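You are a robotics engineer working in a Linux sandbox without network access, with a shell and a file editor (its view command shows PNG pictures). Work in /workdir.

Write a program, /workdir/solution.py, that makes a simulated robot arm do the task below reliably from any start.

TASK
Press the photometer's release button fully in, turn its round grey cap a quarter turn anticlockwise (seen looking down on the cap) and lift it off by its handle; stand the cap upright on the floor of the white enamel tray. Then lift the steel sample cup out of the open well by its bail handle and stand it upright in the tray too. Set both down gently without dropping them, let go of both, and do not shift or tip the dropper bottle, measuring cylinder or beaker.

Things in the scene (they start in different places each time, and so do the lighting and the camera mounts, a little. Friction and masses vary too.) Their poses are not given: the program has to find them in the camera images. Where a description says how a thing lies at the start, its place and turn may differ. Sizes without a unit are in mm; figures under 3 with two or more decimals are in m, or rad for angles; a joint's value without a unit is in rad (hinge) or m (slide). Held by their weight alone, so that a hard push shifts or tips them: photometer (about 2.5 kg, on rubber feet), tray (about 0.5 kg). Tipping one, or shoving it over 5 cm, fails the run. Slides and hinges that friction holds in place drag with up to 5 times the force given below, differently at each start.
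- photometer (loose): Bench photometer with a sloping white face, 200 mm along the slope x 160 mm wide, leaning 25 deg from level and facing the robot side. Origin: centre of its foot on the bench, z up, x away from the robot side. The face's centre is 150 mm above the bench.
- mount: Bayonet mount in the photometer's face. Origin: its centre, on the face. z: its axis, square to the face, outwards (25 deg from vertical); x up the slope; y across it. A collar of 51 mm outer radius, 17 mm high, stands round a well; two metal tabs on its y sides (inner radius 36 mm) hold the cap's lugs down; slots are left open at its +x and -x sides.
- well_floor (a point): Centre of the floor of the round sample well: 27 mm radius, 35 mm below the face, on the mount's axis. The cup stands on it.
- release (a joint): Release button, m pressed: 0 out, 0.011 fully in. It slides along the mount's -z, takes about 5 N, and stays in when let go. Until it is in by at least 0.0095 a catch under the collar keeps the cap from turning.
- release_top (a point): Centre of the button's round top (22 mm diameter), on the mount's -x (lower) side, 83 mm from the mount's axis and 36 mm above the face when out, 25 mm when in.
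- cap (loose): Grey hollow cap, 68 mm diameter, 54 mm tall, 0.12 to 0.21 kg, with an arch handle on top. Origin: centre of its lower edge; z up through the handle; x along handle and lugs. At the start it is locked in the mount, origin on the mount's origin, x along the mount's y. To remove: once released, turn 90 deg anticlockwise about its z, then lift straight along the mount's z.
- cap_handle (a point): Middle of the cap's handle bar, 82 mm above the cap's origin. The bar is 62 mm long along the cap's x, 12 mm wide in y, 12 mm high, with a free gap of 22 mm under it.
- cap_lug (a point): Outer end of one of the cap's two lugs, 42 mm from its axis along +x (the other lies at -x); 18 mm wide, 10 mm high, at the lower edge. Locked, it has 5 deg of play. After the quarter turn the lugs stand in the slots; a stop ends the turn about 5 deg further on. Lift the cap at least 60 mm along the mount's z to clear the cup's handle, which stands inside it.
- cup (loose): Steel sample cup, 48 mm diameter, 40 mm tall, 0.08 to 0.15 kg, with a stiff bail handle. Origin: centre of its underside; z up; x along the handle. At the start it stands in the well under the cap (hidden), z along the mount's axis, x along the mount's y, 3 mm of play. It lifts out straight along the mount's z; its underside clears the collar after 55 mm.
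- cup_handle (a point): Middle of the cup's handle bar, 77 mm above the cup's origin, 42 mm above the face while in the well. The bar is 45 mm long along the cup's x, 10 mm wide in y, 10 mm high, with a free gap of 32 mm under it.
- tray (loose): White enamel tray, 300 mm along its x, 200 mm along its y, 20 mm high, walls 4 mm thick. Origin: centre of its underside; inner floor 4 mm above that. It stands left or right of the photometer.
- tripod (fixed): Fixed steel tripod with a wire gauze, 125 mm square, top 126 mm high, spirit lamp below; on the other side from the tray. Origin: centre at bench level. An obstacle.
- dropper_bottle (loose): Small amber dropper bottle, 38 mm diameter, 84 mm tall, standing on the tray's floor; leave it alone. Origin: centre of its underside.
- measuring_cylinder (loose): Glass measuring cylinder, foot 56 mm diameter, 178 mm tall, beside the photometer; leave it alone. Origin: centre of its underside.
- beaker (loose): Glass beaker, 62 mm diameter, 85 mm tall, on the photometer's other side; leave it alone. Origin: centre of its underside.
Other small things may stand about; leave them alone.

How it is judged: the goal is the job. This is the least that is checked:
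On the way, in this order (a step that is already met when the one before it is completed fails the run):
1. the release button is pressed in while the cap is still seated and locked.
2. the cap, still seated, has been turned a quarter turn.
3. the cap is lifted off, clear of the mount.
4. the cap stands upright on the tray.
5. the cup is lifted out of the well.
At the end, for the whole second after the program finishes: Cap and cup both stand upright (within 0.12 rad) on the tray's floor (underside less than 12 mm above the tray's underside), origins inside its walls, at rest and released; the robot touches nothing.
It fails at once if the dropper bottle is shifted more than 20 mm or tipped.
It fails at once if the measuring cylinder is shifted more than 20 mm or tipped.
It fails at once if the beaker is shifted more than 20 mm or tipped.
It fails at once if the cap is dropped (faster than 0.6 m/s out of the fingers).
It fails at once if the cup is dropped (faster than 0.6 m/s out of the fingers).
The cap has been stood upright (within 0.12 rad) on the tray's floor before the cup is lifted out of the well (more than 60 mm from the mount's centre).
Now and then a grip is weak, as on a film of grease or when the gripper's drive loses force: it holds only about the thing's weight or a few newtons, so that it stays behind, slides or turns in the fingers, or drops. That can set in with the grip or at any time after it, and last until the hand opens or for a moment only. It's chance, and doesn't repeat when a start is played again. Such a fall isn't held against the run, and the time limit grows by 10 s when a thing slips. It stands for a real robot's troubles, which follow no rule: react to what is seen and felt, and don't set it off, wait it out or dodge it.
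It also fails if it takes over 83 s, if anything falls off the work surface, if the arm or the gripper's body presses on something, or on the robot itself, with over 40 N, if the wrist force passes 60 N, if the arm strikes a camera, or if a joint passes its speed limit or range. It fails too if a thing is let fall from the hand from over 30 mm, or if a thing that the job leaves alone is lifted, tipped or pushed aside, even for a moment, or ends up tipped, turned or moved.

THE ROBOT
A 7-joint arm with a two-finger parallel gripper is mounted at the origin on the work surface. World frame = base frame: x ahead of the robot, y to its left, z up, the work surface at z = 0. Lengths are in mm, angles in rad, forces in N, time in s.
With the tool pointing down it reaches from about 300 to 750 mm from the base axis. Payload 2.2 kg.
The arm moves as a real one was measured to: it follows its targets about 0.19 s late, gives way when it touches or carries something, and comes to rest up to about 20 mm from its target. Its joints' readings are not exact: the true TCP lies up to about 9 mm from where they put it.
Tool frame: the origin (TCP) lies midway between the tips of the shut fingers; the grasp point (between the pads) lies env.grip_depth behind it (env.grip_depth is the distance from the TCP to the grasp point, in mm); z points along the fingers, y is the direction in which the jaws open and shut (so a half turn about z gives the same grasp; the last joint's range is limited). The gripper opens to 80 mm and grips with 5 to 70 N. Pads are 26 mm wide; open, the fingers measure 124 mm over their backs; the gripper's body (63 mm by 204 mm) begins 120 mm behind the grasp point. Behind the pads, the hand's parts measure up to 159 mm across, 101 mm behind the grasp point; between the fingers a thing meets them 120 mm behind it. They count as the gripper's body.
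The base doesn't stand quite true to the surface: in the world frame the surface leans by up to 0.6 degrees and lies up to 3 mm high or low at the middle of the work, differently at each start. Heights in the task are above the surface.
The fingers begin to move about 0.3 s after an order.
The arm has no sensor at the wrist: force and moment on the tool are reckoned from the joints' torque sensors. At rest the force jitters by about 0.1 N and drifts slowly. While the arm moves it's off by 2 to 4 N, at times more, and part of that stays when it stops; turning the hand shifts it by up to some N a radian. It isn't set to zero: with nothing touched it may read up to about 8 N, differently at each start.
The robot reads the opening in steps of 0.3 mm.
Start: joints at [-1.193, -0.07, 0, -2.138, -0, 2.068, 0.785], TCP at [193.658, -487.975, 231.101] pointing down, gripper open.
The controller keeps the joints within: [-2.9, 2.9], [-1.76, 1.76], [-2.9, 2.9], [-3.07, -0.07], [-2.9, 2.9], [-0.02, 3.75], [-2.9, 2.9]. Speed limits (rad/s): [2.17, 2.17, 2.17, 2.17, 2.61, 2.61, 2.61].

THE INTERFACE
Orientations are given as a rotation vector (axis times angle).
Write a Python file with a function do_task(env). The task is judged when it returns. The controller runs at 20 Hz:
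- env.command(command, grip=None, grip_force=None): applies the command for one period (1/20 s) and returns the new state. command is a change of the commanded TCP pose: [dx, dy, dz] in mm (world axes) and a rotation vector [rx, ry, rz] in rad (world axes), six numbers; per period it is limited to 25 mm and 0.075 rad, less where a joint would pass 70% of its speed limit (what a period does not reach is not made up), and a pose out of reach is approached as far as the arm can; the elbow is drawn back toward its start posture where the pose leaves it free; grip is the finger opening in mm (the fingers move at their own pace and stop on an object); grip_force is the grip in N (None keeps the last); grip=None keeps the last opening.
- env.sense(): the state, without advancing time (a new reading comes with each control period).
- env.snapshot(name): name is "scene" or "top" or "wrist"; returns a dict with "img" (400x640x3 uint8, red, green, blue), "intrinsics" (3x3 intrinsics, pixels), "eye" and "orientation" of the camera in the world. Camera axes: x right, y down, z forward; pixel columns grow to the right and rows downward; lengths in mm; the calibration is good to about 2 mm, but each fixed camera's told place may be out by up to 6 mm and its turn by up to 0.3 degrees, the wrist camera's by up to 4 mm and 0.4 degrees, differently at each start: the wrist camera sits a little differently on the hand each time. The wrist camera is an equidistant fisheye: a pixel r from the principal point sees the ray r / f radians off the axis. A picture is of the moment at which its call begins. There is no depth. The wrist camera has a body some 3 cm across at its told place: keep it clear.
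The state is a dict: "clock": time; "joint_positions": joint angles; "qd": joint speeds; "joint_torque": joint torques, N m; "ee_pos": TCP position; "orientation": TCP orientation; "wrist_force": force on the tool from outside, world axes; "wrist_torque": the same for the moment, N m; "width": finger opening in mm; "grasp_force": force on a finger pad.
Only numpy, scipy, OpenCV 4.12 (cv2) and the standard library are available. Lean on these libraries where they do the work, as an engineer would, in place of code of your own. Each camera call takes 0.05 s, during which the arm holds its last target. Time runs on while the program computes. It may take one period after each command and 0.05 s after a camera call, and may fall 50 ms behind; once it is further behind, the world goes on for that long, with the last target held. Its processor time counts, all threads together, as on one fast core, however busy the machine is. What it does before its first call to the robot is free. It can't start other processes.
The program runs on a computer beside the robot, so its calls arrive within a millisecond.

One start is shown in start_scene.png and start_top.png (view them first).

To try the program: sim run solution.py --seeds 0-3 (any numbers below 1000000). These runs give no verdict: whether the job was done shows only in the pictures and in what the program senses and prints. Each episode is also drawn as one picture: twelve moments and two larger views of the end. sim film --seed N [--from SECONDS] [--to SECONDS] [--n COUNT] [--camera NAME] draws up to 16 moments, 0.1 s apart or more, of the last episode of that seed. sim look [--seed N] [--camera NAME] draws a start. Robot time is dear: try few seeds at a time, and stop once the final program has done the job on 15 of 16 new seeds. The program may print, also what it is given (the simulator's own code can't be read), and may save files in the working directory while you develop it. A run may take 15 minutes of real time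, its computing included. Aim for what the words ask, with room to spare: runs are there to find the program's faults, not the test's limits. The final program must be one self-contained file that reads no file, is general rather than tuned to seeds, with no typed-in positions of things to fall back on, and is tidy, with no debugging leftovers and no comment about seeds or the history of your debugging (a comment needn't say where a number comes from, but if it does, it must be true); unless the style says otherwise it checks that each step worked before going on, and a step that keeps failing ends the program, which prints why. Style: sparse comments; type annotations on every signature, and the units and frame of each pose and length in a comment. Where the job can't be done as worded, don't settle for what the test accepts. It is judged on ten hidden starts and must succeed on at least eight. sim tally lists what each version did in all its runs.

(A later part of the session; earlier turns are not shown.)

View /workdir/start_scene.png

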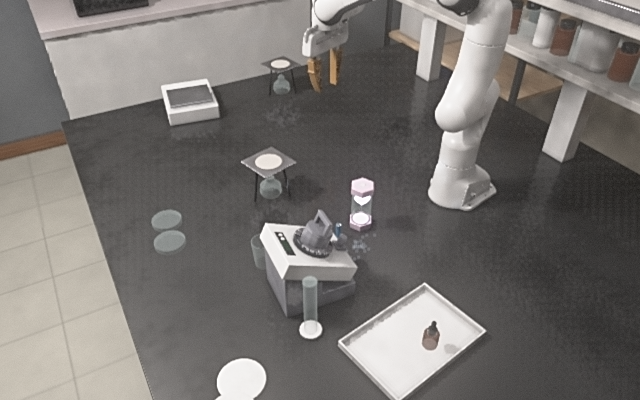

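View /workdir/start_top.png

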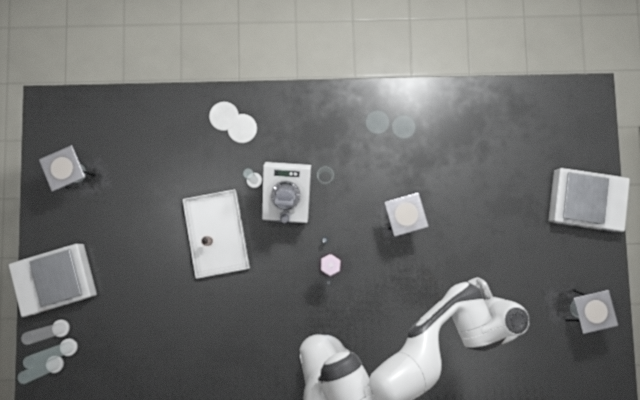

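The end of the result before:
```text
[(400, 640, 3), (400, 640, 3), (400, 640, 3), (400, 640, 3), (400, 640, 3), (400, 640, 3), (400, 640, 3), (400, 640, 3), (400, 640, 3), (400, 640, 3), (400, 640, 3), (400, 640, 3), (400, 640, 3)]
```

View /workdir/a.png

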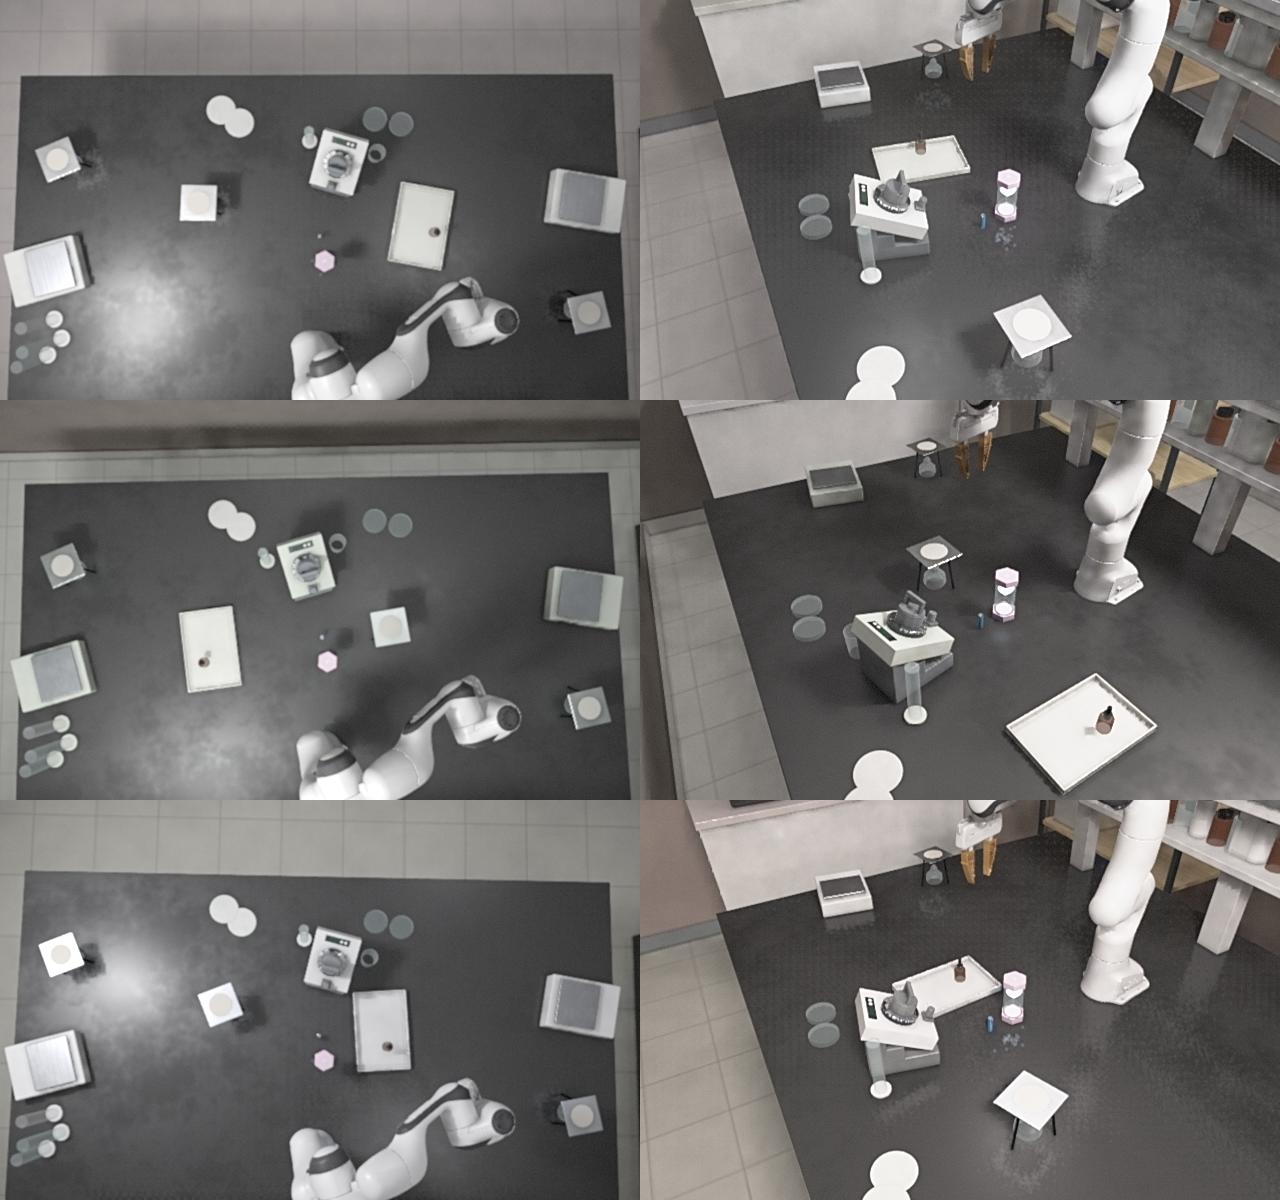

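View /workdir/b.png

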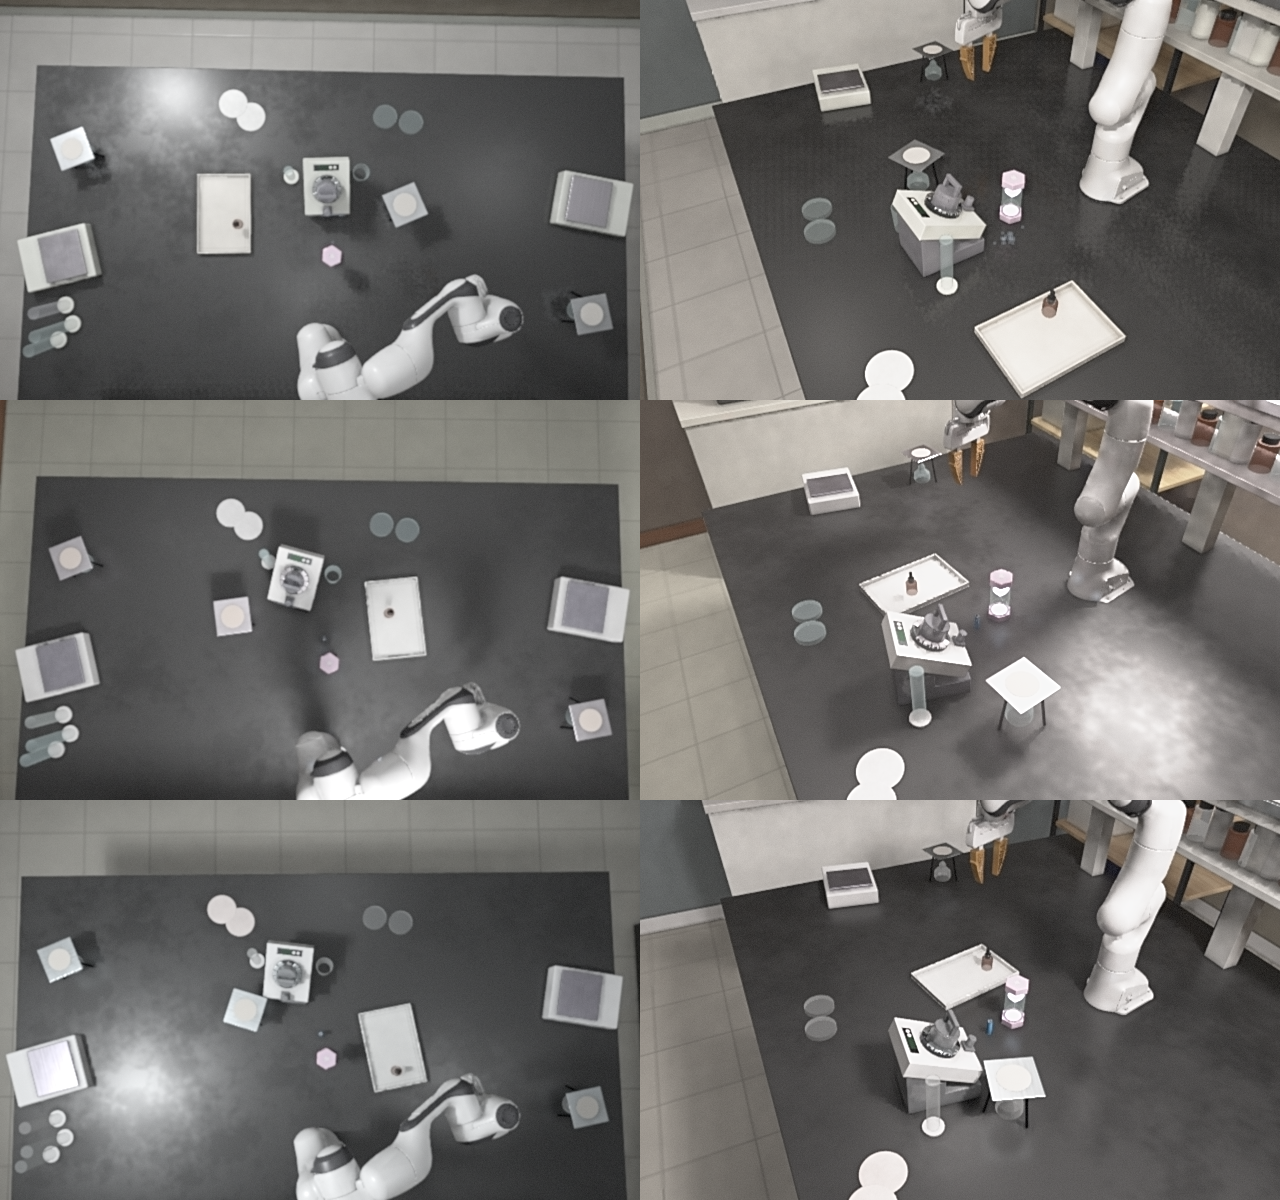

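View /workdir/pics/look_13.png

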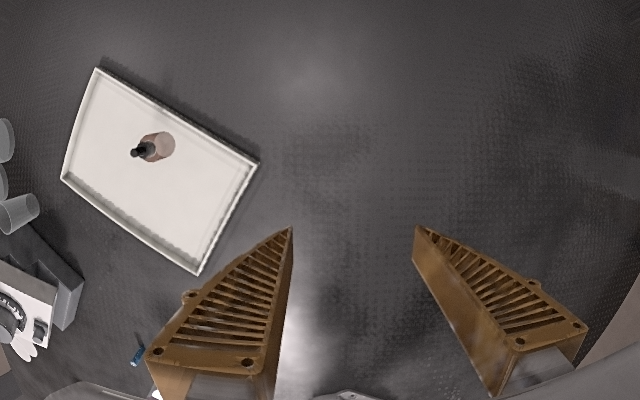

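```bash
cd /workdir; mkdir -p data; cat > p0.py <<'E'
import numpy as np, pickle, time, os
def do_task(env):
    d={n:env.snapshot(n) for n in ("top","scene","wrist")}
    d['s']=env.sense()
    np.set_printoptions(precision=3,suppress=True)
    tag="%08d"%(int(abs(d['top']['eye'][0])*1e4)%10**8)
    print(tag,env.grip_depth)
    pickle.dump(d,open(f'/workdir/data/start_{tag}.pkl','wb'))
E
time sim run p0.py --seeds 0-11; python3 -c "
import pickle,glob,numpy as np
np.set_printoptions(precision=3,suppress=True)
from scipy.spatial.transform import Rotation as R
for f in sorted(glob.glob('data/start*'))[:3]:
    d=pickle.load(open(f,'rb'))
    print(d['s'])
    for n in ('top','scene','wrist'): print(n,{k:v for k,v in d[n].items() if k!='img'})
    Rt=R.from_rotvec(d['s']['orientation'])
    print(Rt.inv().apply(np.array(d['wrist']['eye'])-d['s']['ee_pos']),(Rt.inv()*R.from_rotvec(d['wrist']['orientation'])).as_matrix(),Rt.as_matrix())
"
```

```text
seed 0: ran (1.45 s)
  peaks (forces smoothed over 0.04 s; joint_speed as a share of its limit): {'wrist_N': 0.06, 'joint_speed': 0.0}
  printed:
    03954406 18.9
seed 1: ran (1.45 s)
  peaks (forces smoothed over 0.04 s; joint_speed as a share of its limit): {'wrist_N': 0.06, 'joint_speed': 0.0}
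  printed:
    03942536 18.9
seed 2: ran (1.45 s)
  peaks (forces smoothed over 0.04 s; joint_speed as a share of its limit): {'wrist_N': 0.08, 'joint_speed': 0.0}
  printed:
    03854697 18.9
seed 3: ran (1.45 s)
  peaks (forces smoothed over 0.04 s; joint_speed as a share of its limit): {'wrist_N': 0.06, 'joint_speed': 0.0}
  printed:
    03820345 18.9
seed 4: ran (1.45 s)
  peaks (forces smoothed over 0.04 s; joint_speed as a share of its limit): {'wrist_N': 0.07, 'joint_speed': 0.0}
  printed:
    03904916 18.9
seed 5: ran (1.45 s)
  peaks (forces smoothed over 0.04 s; joint_speed as a share of its limit): {'wrist_N': 0.04, 'joint_speed': 0.0}
  printed:
    03879128 18.9
seed 6: ran (1.45 s)
  peaks (forces smoothed over 0.04 s; joint_speed as a share of its limit): {'wrist_N': 0.07, 'joint_speed': 0.0}
  printed:
    04290042 18.9
seed 7: ran (1.45 s)
  peaks (forces smoothed over 0.04 s; joint_speed as a share of its limit): {'wrist_N': 0.04, 'joint_speed': 0.0}
  printed:
    03650392 18.9
seed 8: ran (1.45 s)
  peaks (forces smoothed over 0.04 s; joint_speed as a share of its limit): {'wrist_N': 0.04, 'joint_speed': 0.0}
  printed:
    04165276 18.9
seed 9: ran (1.45 s)
  peaks (forces smoothed over 0.04 s; joint_speed as a share of its limit): {'wrist_N': 0.06, 'joint_speed': 0.0}
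  printed:
    04015104 18.9
seed 10: ran (1.45 s)
  peaks (forces smoothed over 0.04 s; joint_speed as a share of its limit): {'wrist_N': 0.04, 'joint_speed': 0.0}
  printed:
    04281443 18.9
seed 11: ran (1.45 s)
  peaks (forces smoothed over 0.04 s; joint_speed as a share of its limit): {'wrist_N': 0.05, 'joint_speed': 0.0}
  printed:
    03766976 18.9
12 run
{'clock': 0.15, 'joint_positions': array([-1.193, -0.065,  0.   , -2.138, -0.   ,  2.068,  0.785]), 'qd': array([ 0.   , -0.   , -0.   ,  0.   , -0.   , -0.001,  0.   ]), 'joint_torque': array([ -0.148, -28.514,  -0.231,  22.716,   0.524,   2.269,  -0.045]), 'ee_pos': array([ 193.504, -487.587,  228.549]), 'orientation': array([-2.597,  1.763,  0.006]), 'wrist_force': array([ 0.44 , -1.268, -0.243]), 'wrist_torque': array([-0.133, -0.05 , -0.059]), 'grasp_force': 0.0, 'width': 80.61900000000001}
top {'intrinsics': array([[525.122,   0.   , 318.679],
       [  0.   , 525.122, 203.718],
       [  0.   ,   0.   ,   1.   ]]), 'eye': array([ 365.039,  -15.258, 1995.816]), 'orientation': array([-2.198,  2.135, -0.081])}
scene {'intrinsics': array([[516.877,   0.   , 313.698],
       [  0.   , 516.877, 207.108],
       [  0.   ,   0.   ,   1.   ]]), 'eye': array([ 988.64 ,  925.721, 1047.477]), 'orientation': array([-0.647, -2.631,  1.2  ])}
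wrist {'intrinsics': array([[309.707,   0.   , 319.192],
       [  0.   , 309.707, 197.469],
       [  0.   ,   0.   ,   1.   ]]), 'eye': array([ 243.165, -555.374,  413.384]), 'orientation': array([ 0.574, -3.008, -0.421])}
[  80.443  -21.153 -185.22 ] [[-0.001 -0.963 -0.27 ]
 [ 1.    -0.001 -0.002]
 [ 0.001 -0.27   0.963]] [[ 0.369 -0.929 -0.002]
 [-0.929 -0.369  0.004]
 [-0.005  0.    -1.   ]]
{'clock': 0.15, 'joint_positions': array([-1.193, -0.065,  0.   , -2.138, -0.   ,  2.068,  0.785]), 'qd': array([-0.   ,  0.001, -0.   ,  0.   , -0.001,  0.   ,  0.   ]), 'joint_torque': array([  0.135, -29.47 ,   0.076,  24.221,   0.597,   2.888,   0.027]), 'ee_pos': array([ 193.505, -487.585,  228.561]), 'orientation': array([-2.597,  1.763,  0.006]), 'wrist_force': array([-1.036,  1.473, -1.776]), 'wrist_torque': array([0.043, 0.033, 0.013]), 'grasp_force': 0.0, 'width': 80.61900000000001}
top {'intrinsics': array([[525.122,   0.   , 318.679],
       [  0.   , 525.122, 203.718],
       [  0.   ,   0.   ,   1.   ]]), 'eye': array([ 376.698,    8.856, 2018.555]), 'orientation': array([-2.17 ,  2.184, -0.084])}
scene {'intrinsics': array([[516.877,   0.   , 313.698],
       [  0.   , 516.877, 207.108],
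       [  0.   ,   0.   ,   1.   ]]), 'eye': array([ 989.898,  971.255, 1056.449]), 'orientation': array([-0.617, -2.624,  1.204])}
wrist {'intrinsics': array([[309.707,   0.   , 319.192],
       [  0.   , 309.707, 197.469],
       [  0.   ,   0.   ,   1.   ]]), 'eye': array([ 243.165, -555.37 ,  413.393]), 'orientation': array([ 0.574, -3.008, -0.421])}
[  80.445  -21.154 -185.216] [[-0.001 -0.963 -0.27 ]
 [ 1.    -0.001 -0.002]
 [ 0.001 -0.27   0.963]] [[ 0.369 -0.929 -0.002]
 [-0.929 -0.369  0.004]
 [-0.005  0.    -1.   ]]
{'clock': 0.15, 'joint_positions': array([-1.193, -0.065,  0.   , -2.138,  0.   ,  2.068,  0.785]), 'qd': array([ 0.   ,  0.   ,  0.001, -0.001, -0.001, -0.   ,  0.   ]), 'joint_torque': array([ -0.825, -27.389,  -0.875,  22.173,   0.457,   2.368,   0.025]), 'ee_pos': array([ 193.503, -487.585,  228.555]), 'orientation': array([-2.597,  1.763,  0.006]), 'wrist_force': array([0.619, 1.095, 2.103]), 'wrist_torque': array([ 0.002, -0.043,  0.026]), 'grasp_force': 0.0, 'width': 80.61900000000001}
top {'intrinsics': array([[525.122,   0.   , 318.679],
       [  0.   , 525.122, 203.718],
       [  0.   ,   0.   ,   1.   ]]), 'eye': array([ 382.035,    4.724, 2013.753]), 'orientation': array([-2.207,  2.156, -0.071])}
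scene {'intrinsics': array([[516.877,   0.   , 313.698],
       [  0.   , 516.877, 207.108],
       [  0.   ,   0.   ,   1.   ]]), 'eye': array([1007.237,  939.016, 1067.63 ]), 'orientation': array([-0.646, -2.635,  1.187])}
wrist {'intrinsics': array([[309.707,   0.   , 319.192],
       [  0.   , 309.707, 197.469],
       [  0.   ,   0.   ,   1.   ]]), 'eye': array([ 243.165, -555.372,  413.393]), 'orientation': array([ 0.574, -3.008, -0.421])}
[  80.445  -21.155 -185.222] [[-0.001 -0.963 -0.27 ]
 [ 1.    -0.001 -0.002]
 [ 0.001 -0.27   0.963]] [[ 0.369 -0.929 -0.002]
 [-0.929 -0.369  0.004]
 [-0.005 -0.    -1.   ]]

real	0m18.518s
user	0m0.040s
sys	0m0.011s
```

```bash
cd /workdir; i=0; for t in 03954406 03942536 03854697 03820345 03904916 03879128 04290042 03650392 04165276 04015104 04281443 03766976; do mv data/start_$t.pkl data/s$i.pkl; i=$((i+1)); done
cat > base.py <<'E'
from __future__ import annotations
from dataclasses import dataclass
from typing import Any, Callable
import cv2
import numpy as np
from scipy.ndimage import map_coordinates
from scipy.optimize import least_squares
from scipy.spatial.transform import Rotation
cv2.setNumThreads(1)
Array=np.ndarray
SLOPE=np.radians(25)
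def pose(p=(0,0,0),r=(0,0,0)):
    T=np.eye(4);T[:3,:3]=Rotation.from_rotvec(np.array(r,float)).as_matrix();T[:3,3]=p;return T
def apply(T,p): return np.asarray(p,float)@T[:3,:3].T+T[:3,3]
def rotvec(M): return Rotation.from_matrix(M[:3,:3]).as_rotvec()
inv=np.linalg.inv
def mount_pose(x,y,z,yaw): return pose((x,y,z),(0,0,yaw))@pose(r=(0,-SLOPE,0))
class View:
    def __init__(s,shot,fish):
        s.img=shot['img'];s.K=np.array(shot['intrinsics']);s.T=pose(shot['eye'],shot['orientation']);s.fish=fish
        s.grey=cv2.cvtColor(s.img,cv2.COLOR_RGB2GRAY).astype(np.float32)
    def project(s,P):
        c=apply(inv(s.T),P)
        if s.fish:
            r=np.maximum(np.linalg.norm(c[...,:2],axis=-1,keepdims=True),1e-9)
            u=c[...,:2]/r*np.arctan2(r,c[...,2:])
        else: u=c[...,:2]/c[...,2:]
        return u*s.K[0,0]+s.K[:2,2]
    def sample(s,P,img=None):
        u=s.project(P).astype(np.float32)
        return cv2.remap(s.grey if img is None else img,u[...,0],u[...,1],cv2.INTER_LINEAR)
def find_rect(view,length,width,z,hole):
    step=4.
    xs=np.arange(100,900,step);ys=np.arange(-700,700,step)
    G=np.stack(np.broadcast_arrays(xs[:,None],ys[None],z),-1)
    g=np.log(view.sample(G)+20)
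    def grad(a):
        a=cv2.GaussianBlur(a,(0,0),1.)
        return np.dstack(np.gradient(a)).astype(np.float32)
    d=grad(g);d/=np.linalg.norm(d,axis=2,keepdims=True)+0.05
    n=int(np.hypot(length,width)/2/step)+4
    u,v=np.mgrid[-n:n+1,-n:n+1]*step
    best=(-1,)
    for yaw in np.radians(np.arange(-42,43,3) if hole else np.arange(-90,90,3)):
        a=u*np.cos(yaw)+v*np.sin(yaw);b=-u*np.sin(yaw)+v*np.cos(yaw)
        t=grad(((abs(a)<length/2)&(abs(b)<width/2)&(np.hypot(a,b)>=hole)).astype(np.float32))
        sc=cv2.matchTemplate(d,t,cv2.TM_CCORR)/np.linalg.norm(t,axis=2).sum()
        _,m,_,(j,i)=cv2.minMaxLoc(sc)
        if m>best[0]: best=(m,xs[i+n],ys[j+n],yaw)
    return best
E
cat > t1.py <<'E'
from base import *
import pickle,time
np.set_printoptions(precision=2,suppress=True)
o=[]
for i in range(12):
    d=pickle.load(open(f'data/s{i}.pkl','rb'));v=View(d['top'],False)
    t=time.time();p=find_rect(v,181,160,150,51);tr=find_rect(v,300,200,20,0);print(i,np.array(p),np.array(tr),time.time()-t)
    if i<6:
        r=[]
        for n in('top','scene'):
            v=View(d[n],False);c=v.project([p[1],p[2],150]);s=90 if n=='top' else 130
            r.append(cv2.resize(cv2.getRectSubPix(v.img,(s,s),tuple(c)),(330,330),interpolation=cv2.INTER_CUBIC))
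        o.append(np.vstack(r))
cv2.imwrite('a.png',np.hstack(o)[...,::-1])
E
python3 t1.py
```

View /workdir/a.png

```text
0 [  0.46 704.   -80.    -0.31] [   0.71  464.   -384.     -0.21] 0.45345115661621094
1 [  0.47 672.    56.     0.26] [  0.7 380.  432.    0.1] 0.4105186462402344
2 [  0.47 688.   -44.    -0.26] [   0.72  456.   -240.      0.05] 0.44233083724975586
3 [  0.46 568.    -8.     0.05] [  0.69 484.   384.     0.05] 0.4424312114715576
4 [  0.45 632.   104.    -0.21] [   0.7  496.  -276.     0.1] 0.41041064262390137
5 [  0.5 640.  108.   -0.1] [   0.71  368.   -272.      0.21] 0.42291808128356934
6 [  0.43 684.    88.    -0.05] [   0.68  544.   -364.      0.21] 0.4242560863494873
7 [  0.41 548.   124.    -0.16] [  0.69 364.   416.    -0.05] 0.42040276527404785
8 [  0.47 564.    24.     0.16] [   0.7  556.  -288.    -0.1] 0.41390395164489746
9 [   0.48  620.   -128.      0.16] [  0.71 548.   236.     0.1 ] 0.4248974323272705
10 [   0.46  636.   -120.     -0.21] [  0.7 532.  400.    0.1] 0.4383549690246582
11 [  0.43 624.   -84.    -0.31] [   0.62  360.   -444.     -0.1 ] 0.39661526679992676
```

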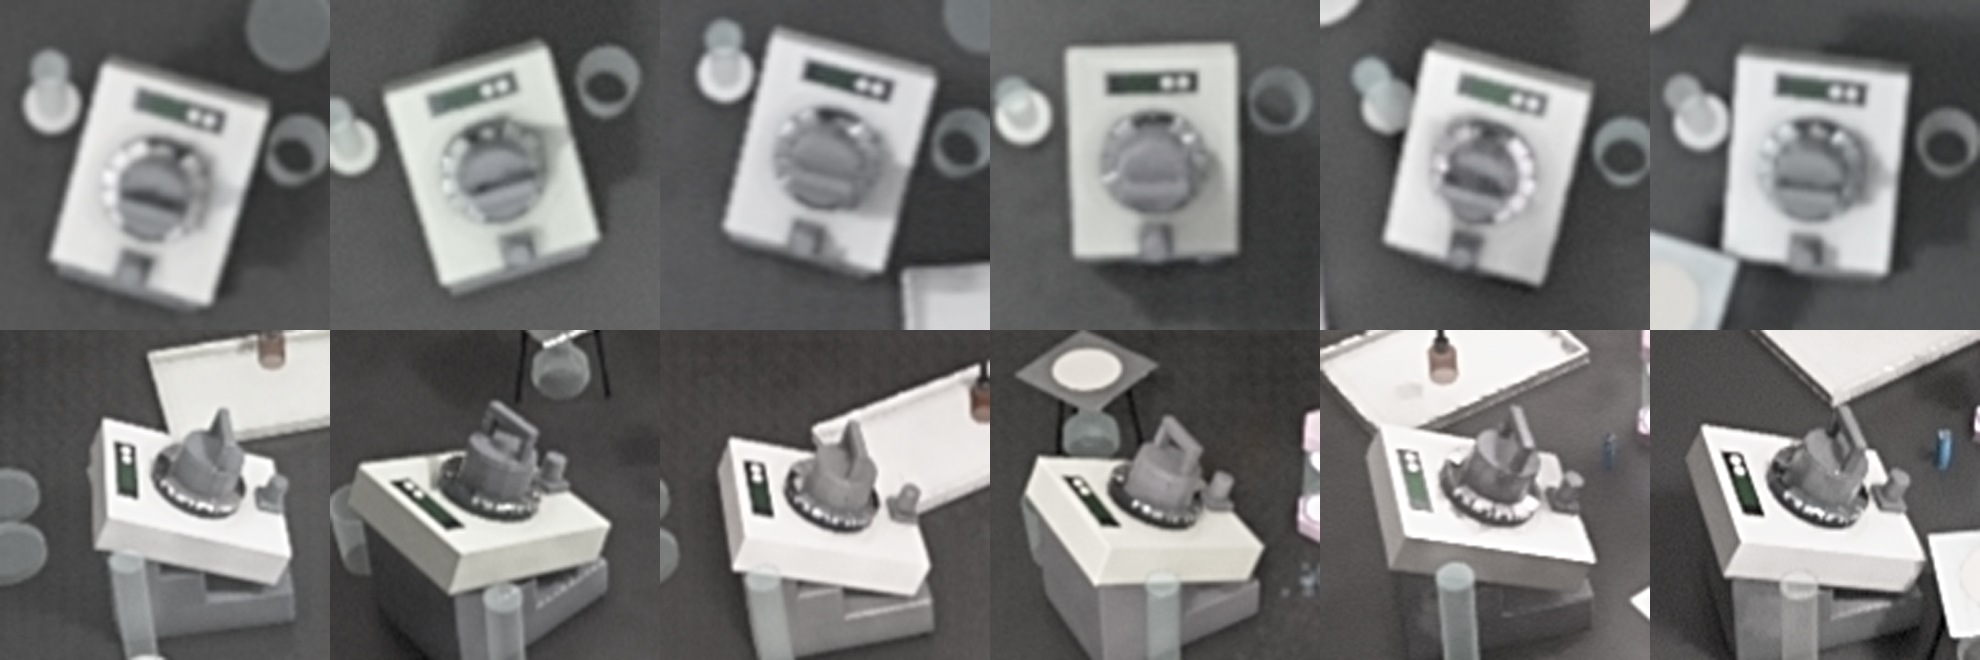

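```bash
cd /workdir; cat > kin.py <<'E'
from base import *
DH=[(0,333,0),(0,0,-1),(0,316,1),(82.5,0,1),(-82.5,384,-1),(0,0,1),(88,0,1)]
def fk(q,L=0):
    T=np.eye(4)
    for (a,d,al),t in zip(DH,q): T=T@pose((a,0,0),(al*np.pi/2,0,0))@pose((0,0,d),(0,0,t))
    return T@pose((0,0,107+LL),(0,0,-np.pi/4))
q0=np.array([-1.193,-0.07,0,-2.138,0,2.068,.785]);LL=0;LL=fk(q0)[2,3]-231.1
def ik(T,q):
    def f(q):
        F=fk(q);return np.r_[F[:3,3]-T[:3,3],300*rotvec(F@inv(T)),1*q[2]]
    return least_squares(f,q).x
if __name__=='__main__':
    np.set_printoptions(precision=2,suppress=True);print(LL,fk(q0))
    for x,y,yaw in[(704,-80,-.31),(550,130,-.33),(550,-130,.33),(710,130,-.33),(710,-130,.33)]:
        M=mount_pose(x,y,150,yaw);print(x,y,yaw)
        for a in(-90,0,90,180):
          for h in (60,190):
            q=q0.copy();q[0]=0;q[6]-=np.radians(a)
            print('  ',a,h,ik(M@pose((0,0,h),(0,0,np.radians(a)))@pose(r=(np.pi,0,0)),q))
E
python3 kin.py
cat base.py > p1.py; cat >> p1.py <<'E'
import pickle
def do_task(env):
    np.set_printoptions(precision=3,suppress=True)
    log=[];shots=[]
    s=env.sense();cmd=pose(s['ee_pos'],s['orientation'])
    _,x,y,yaw=find_rect(View(env.snapshot('top'),False),181,160,150,51)
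    M=mount_pose(x,y,150,yaw)
    def step(T,grip=None):
        nonlocal cmd,s
        s=env.command(np.r_[T[:3,3]-cmd[:3,3],rotvec(T@inv(cmd))],grip);cmd=T;log.append((T,s))
    def move(T,t,grip=None,w=14):
        A=cmd.copy();r=rotvec(T@inv(A));n=int(t*20)
        for i in range(1,n+1):
            u=i/n;u=u*u*(3-2*u)
            B=pose(r=r*u)@A;B[:3,3]=A[:3,3]*(1-u)+T[:3,3]*u;step(B,grip)
        for i in range(w):step(T)
        P=pose(s['ee_pos'],s['orientation'])
        print(s['clock'],P[:3,3]-T[:3,3],rotvec(P@inv(T)),s['wrist_force'],s['joint_positions'],s['width'])
        shots.append((env.sense(),env.snapshot('wrist')))
    H=lambda x,h,a:M@pose((x,0,h),(0,0,np.radians(a)))@pose(r=(np.pi,0,0))
    move(pose((0,0,130))@cmd,.8,w=0)
    move(H(0,190,0),2.5)
    move(H(0,150,90),1.6)
    move(H(0,115,90),.6)
    move(H(0,115,90),.3,grip=40)
    move(H(-83,115,90),.8,grip=0)
    move(H(-83,70,90),.6)
    for k in range(3): move(H(-83+3*(k+1),70,90),.2,w=8)
    pickle.dump((M,log,shots),open(f'/workdir/data/p1_{int(x)}.pkl','wb'))
E
sim run p1.py --seeds 2-3
```

```text
205.25093180169156 [[   0.37   -0.93   -0.    193.68]
 [  -0.93   -0.37   -0.   -488.02]
 [   0.      0.     -1.    231.1 ]
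 [   0.      0.      0.      1.  ]]
704 -80 -0.31
   -90 60 [-0.09  0.14  0.   -2.12 -0.21  2.68  2.75]
   -90 190 [-0.05 -0.14  0.   -2.14 -0.16  2.42  2.72]
   0 60 [-0.09  0.14  0.   -2.12 -0.21  2.68  1.18]
   0 190 [-0.05 -0.14  0.   -2.14 -0.16  2.42  1.14]
   90 60 [-0.09  0.14  0.   -2.12 -0.21  2.68 -0.39]
   90 190 [-0.05 -0.14 -0.   -2.14 -0.16  2.42 -0.43]
   180 60 [-0.09  0.14  0.   -2.12 -0.21  2.68 -1.96]
   180 190 [-0.05 -0.14 -0.   -2.14 -0.16  2.42 -2.  ]
550 130 -0.33
   -90 60 [ 0.34 -0.2  -0.   -2.49 -0.51  2.58  3.42]
   -90 190 [ 0.47 -0.47 -0.   -2.42 -0.39  2.23  3.35]
   0 60 [ 0.34 -0.2  -0.   -2.49 -0.51  2.58  1.85]
   0 190 [ 0.47 -0.47  0.   -2.42 -0.39  2.23  1.78]
   90 60 [ 0.34 -0.2   0.   -2.49 -0.51  2.58  0.28]
   90 190 [ 0.47 -0.47 -0.   -2.42 -0.39  2.23  0.21]
   180 60 [ 0.34 -0.2  -0.   -2.49 -0.51  2.58 -1.29]
   180 190 [ 0.47 -0.47 -0.   -2.42 -0.39  2.23 -1.36]
550 -130 0.33
   -90 60 [-0.34 -0.2   0.   -2.49  0.51  2.58  1.29]
   -90 190 [-0.47 -0.47 -0.   -2.42  0.39  2.23  1.36]
   0 60 [-0.34 -0.2   0.   -2.49  0.51  2.58 -0.28]
   0 190 [-0.47 -0.47 -0.   -2.42  0.39  2.23 -0.21]
   90 60 [-0.34 -0.2  -0.   -2.49  0.51  2.58 -1.85]
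   90 190 [-0.47 -0.47  0.   -2.42  0.39  2.23 -1.78]
   180 60 [-0.34 -0.2   0.   -2.49  0.51  2.58 -3.42]
   180 190 [-0.47 -0.47  0.   -2.42  0.39  2.23 -3.35]
710 130 -0.33
   -90 60 [ 0.26  0.22  0.   -1.98 -0.42  2.53  3.25]
   -90 190 [ 0.34 -0.02 -0.   -1.98 -0.35  2.28  3.21]
   0 60 [ 0.26  0.22 -0.   -1.98 -0.42  2.53  1.68]
   0 190 [ 0.34 -0.02 -0.   -1.98 -0.35  2.28  1.64]
   90 60 [ 0.26  0.22  0.   -1.98 -0.42  2.53  0.11]
   90 190 [ 0.34 -0.02  0.   -1.98 -0.35  2.28  0.07]
   180 60 [ 0.26  0.22  0.   -1.98 -0.42  2.53 -1.46]
   180 190 [ 0.34 -0.02 -0.   -1.98 -0.35  2.28 -1.5 ]
710 -130 0.33
   -90 60 [-0.26  0.22  0.   -1.98  0.42  2.53  1.46]
   -90 190 [-0.34 -0.02 -0.   -1.98  0.35  2.28  1.5 ]
   0 60 [-0.26  0.22  0.   -1.98  0.42  2.53 -0.11]
   0 190 [-0.34 -0.02 -0.   -1.98  0.35  2.28 -0.07]
   90 60 [-0.26  0.22  0.   -1.98  0.42  2.53 -1.68]
   90 190 [-0.34 -0.02 -0.   -1.98  0.35  2.28 -1.64]
   180 60 [-0.26  0.22 -0.   -1.98  0.42  2.53 -3.25]
   180 190 [-0.34 -0.02  0.   -1.98  0.35  2.28 -3.21]
seed 2: ran (15.12 s, 0.07 s of it while the program computed)
  peaks (forces smoothed over 0.04 s; joint_speed as a share of its limit): {'wrist_N': 1.59, 'joint_speed': 0.54}
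  printed:
    0.925 [  1.58   -3.979 -24.596] [-0.016 -0.006 -0.   ] [-0.139 -1.119 -2.05 ] [-1.193 -0.119  0.    -1.93   0.     1.824  0.785] 80.61900000000001
    4.175 [-7.803 -0.073 -3.896] [0.    0.011 0.015] [ 0.073 -0.443 -0.254] [-0.422 -0.228  0.398 -2.226 -0.015  2.43   1.027] 80.61900000000001
    6.525 [-7.59   2.285 -4.157] [ 0.023  0.014 -0.022] [-0.913 -0.033 -2.713] [-0.126 -0.125  0.112 -2.226 -0.132  2.505 -0.42 ] 80.61900000000001
    7.875 [-7.005  2.014 -5.075] [ 0.02   0.015 -0.009] [-2.159  0.52  -3.772] [-0.102 -0.045  0.078 -2.223 -0.155  2.581 -0.42 ] 80.61900000000001
    8.925 [-6.993  1.963 -5.04 ] [ 0.02   0.015 -0.008] [-1.608  0.037 -3.566] [-0.085 -0.045  0.061 -2.223 -0.156  2.581 -0.42 ] 40.135000000000005
    10.475 [ 2.52  -1.171 -5.249] [0.011 0.024 0.011] [-0.508  0.102 -4.336] [-0.058 -0.176  0.058 -2.465 -0.194  2.682 -0.376] 0.34900000000000003
    11.825 [-7.015  4.113 -4.985] [0.011 0.021 0.014] [-1.333  0.193 -2.036] [-0.066 -0.078  0.056 -2.476 -0.252  2.792 -0.326] 0.34900000000000003
    12.475 [-7.185  3.326 -3.534] [0.011 0.016 0.012] [-1.07   0.448 -2.445] [-0.066 -0.078  0.054 -2.471 -0.252  2.792 -0.326] 0.34900000000000003
    13.125 [-7.418  2.72  -2.343] [0.011 0.011 0.01 ] [-1.869  0.559 -2.974] [-0.066 -0.077  0.051 -2.466 -0.252  2.792 -0.326] 0.34900000000000003
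    13.775 [-6.888  2.217 -2.396] [0.012 0.008 0.008] [-0.237  1.826 -3.889] [-0.066 -0.072  0.049 -2.458 -0.252  2.792 -0.326] 0.34900000000000003
seed 3: ran (15.12 s, 0.07 s of it while the program computed)
  peaks (forces smoothed over 0.04 s; joint_speed as a share of its limit): {'wrist_N': 1.59, 'joint_speed': 0.48}
  printed:
    0.925 [  1.582  -3.99  -24.61 ] [-0.016 -0.006  0.   ] [ 1.293 -0.991 -1.146] [-1.193 -0.119 -0.    -1.93  -0.     1.824  0.785] 80.61900000000001
    4.175 [-4.001  1.162 -0.841] [ 0.009  0.009 -0.003] [-0.576  0.913  0.599] [-0.29  -0.618  0.223 -2.56   0.273  2.365  0.502] 80.61900000000001
    6.525 [-3.323  1.418 -0.522] [ 0.02   0.02  -0.018] [-0.491  0.489  1.961] [ 0.091 -0.51  -0.126 -2.582 -0.026  2.491 -0.831] 80.61900000000001
    7.875 [-3.499  1.806 -2.824] [ 0.011  0.021 -0.012] [-0.02  -1.41   0.016] [ 0.085 -0.417 -0.117 -2.599 -0.013  2.599 -0.846] 80.61900000000001
    8.925 [-3.438  1.804 -2.405] [ 0.011  0.02  -0.012] [-0.609 -0.902 -0.962] [ 0.066 -0.417 -0.098 -2.599  0.002  2.599 -0.857] 40.135000000000005
    10.475 [ 0.115  2.925 -3.568] [ 0.015  0.028 -0.009] [-0.96  -1.501 -0.956] [ 0.03  -0.61  -0.086 -2.844  0.007  2.642 -0.881] 0.34900000000000003
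    11.825 [-6.313 -0.411 -4.055] [ 0.011  0.02  -0.013] [-2.163 -0.967 -0.972] [ 0.029 -0.47  -0.082 -2.869  0.032  2.814 -0.903] 0.34900000000000003
    12.475 [-7.582  0.176 -3.752] [ 0.012  0.017 -0.013] [-1.43  -1.679 -0.575] [ 0.029 -0.47  -0.08  -2.866  0.036  2.814 -0.904] 0.34900000000000003
    13.125 [-7.719  0.555 -2.638] [ 0.012  0.013 -0.013] [-1.399 -0.903 -1.736] [ 0.029 -0.468 -0.078 -2.86   0.039  2.814 -0.905] 0.34900000000000003
    13.775 [-7.417  0.765 -2.651] [ 0.012  0.011 -0.013] [-1.137 -0.458 -0.304] [ 0.029 -0.461 -0.076 -2.851  0.041  2.814 -0.906] 0.34900000000000003
seed 2 drawn, picture: /workdir/pics/film_14_2.png
seed 3 drawn, picture: /workdir/pics/film_14_3.png
2 run
```

```bash
cd /workdir; ls data; python3 -c "
import pickle,glob,cv2,numpy as np
o=[]
for f in sorted(glob.glob('data/p1_*')):
    M,log,sh=pickle.load(open(f,'rb'))
    I=[s[1]['img'] for s in sh]
    o+=[np.hstack(I[1:4]),np.hstack(I[4:7])]
cv2.imwrite('a.png',np.vstack(o)[...,::-1])
cv2.imwrite('b.png',cv2.resize(np.vstack([I[3],I[6]]),None,fx=2.4,fy=2.4,interpolation=cv2.INTER_CUBIC)[...,::-1])
"
```

View /workdir/a.png

View /workdir/b.png

```text
p1_568.pkl
p1_688.pkl
s0.pkl
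s1.pkl
s10.pkl
s11.pkl
s2.pkl
s3.pkl
s4.pkl
s5.pkl
s6.pkl
s7.pkl
s8.pkl
s9.pkl
```

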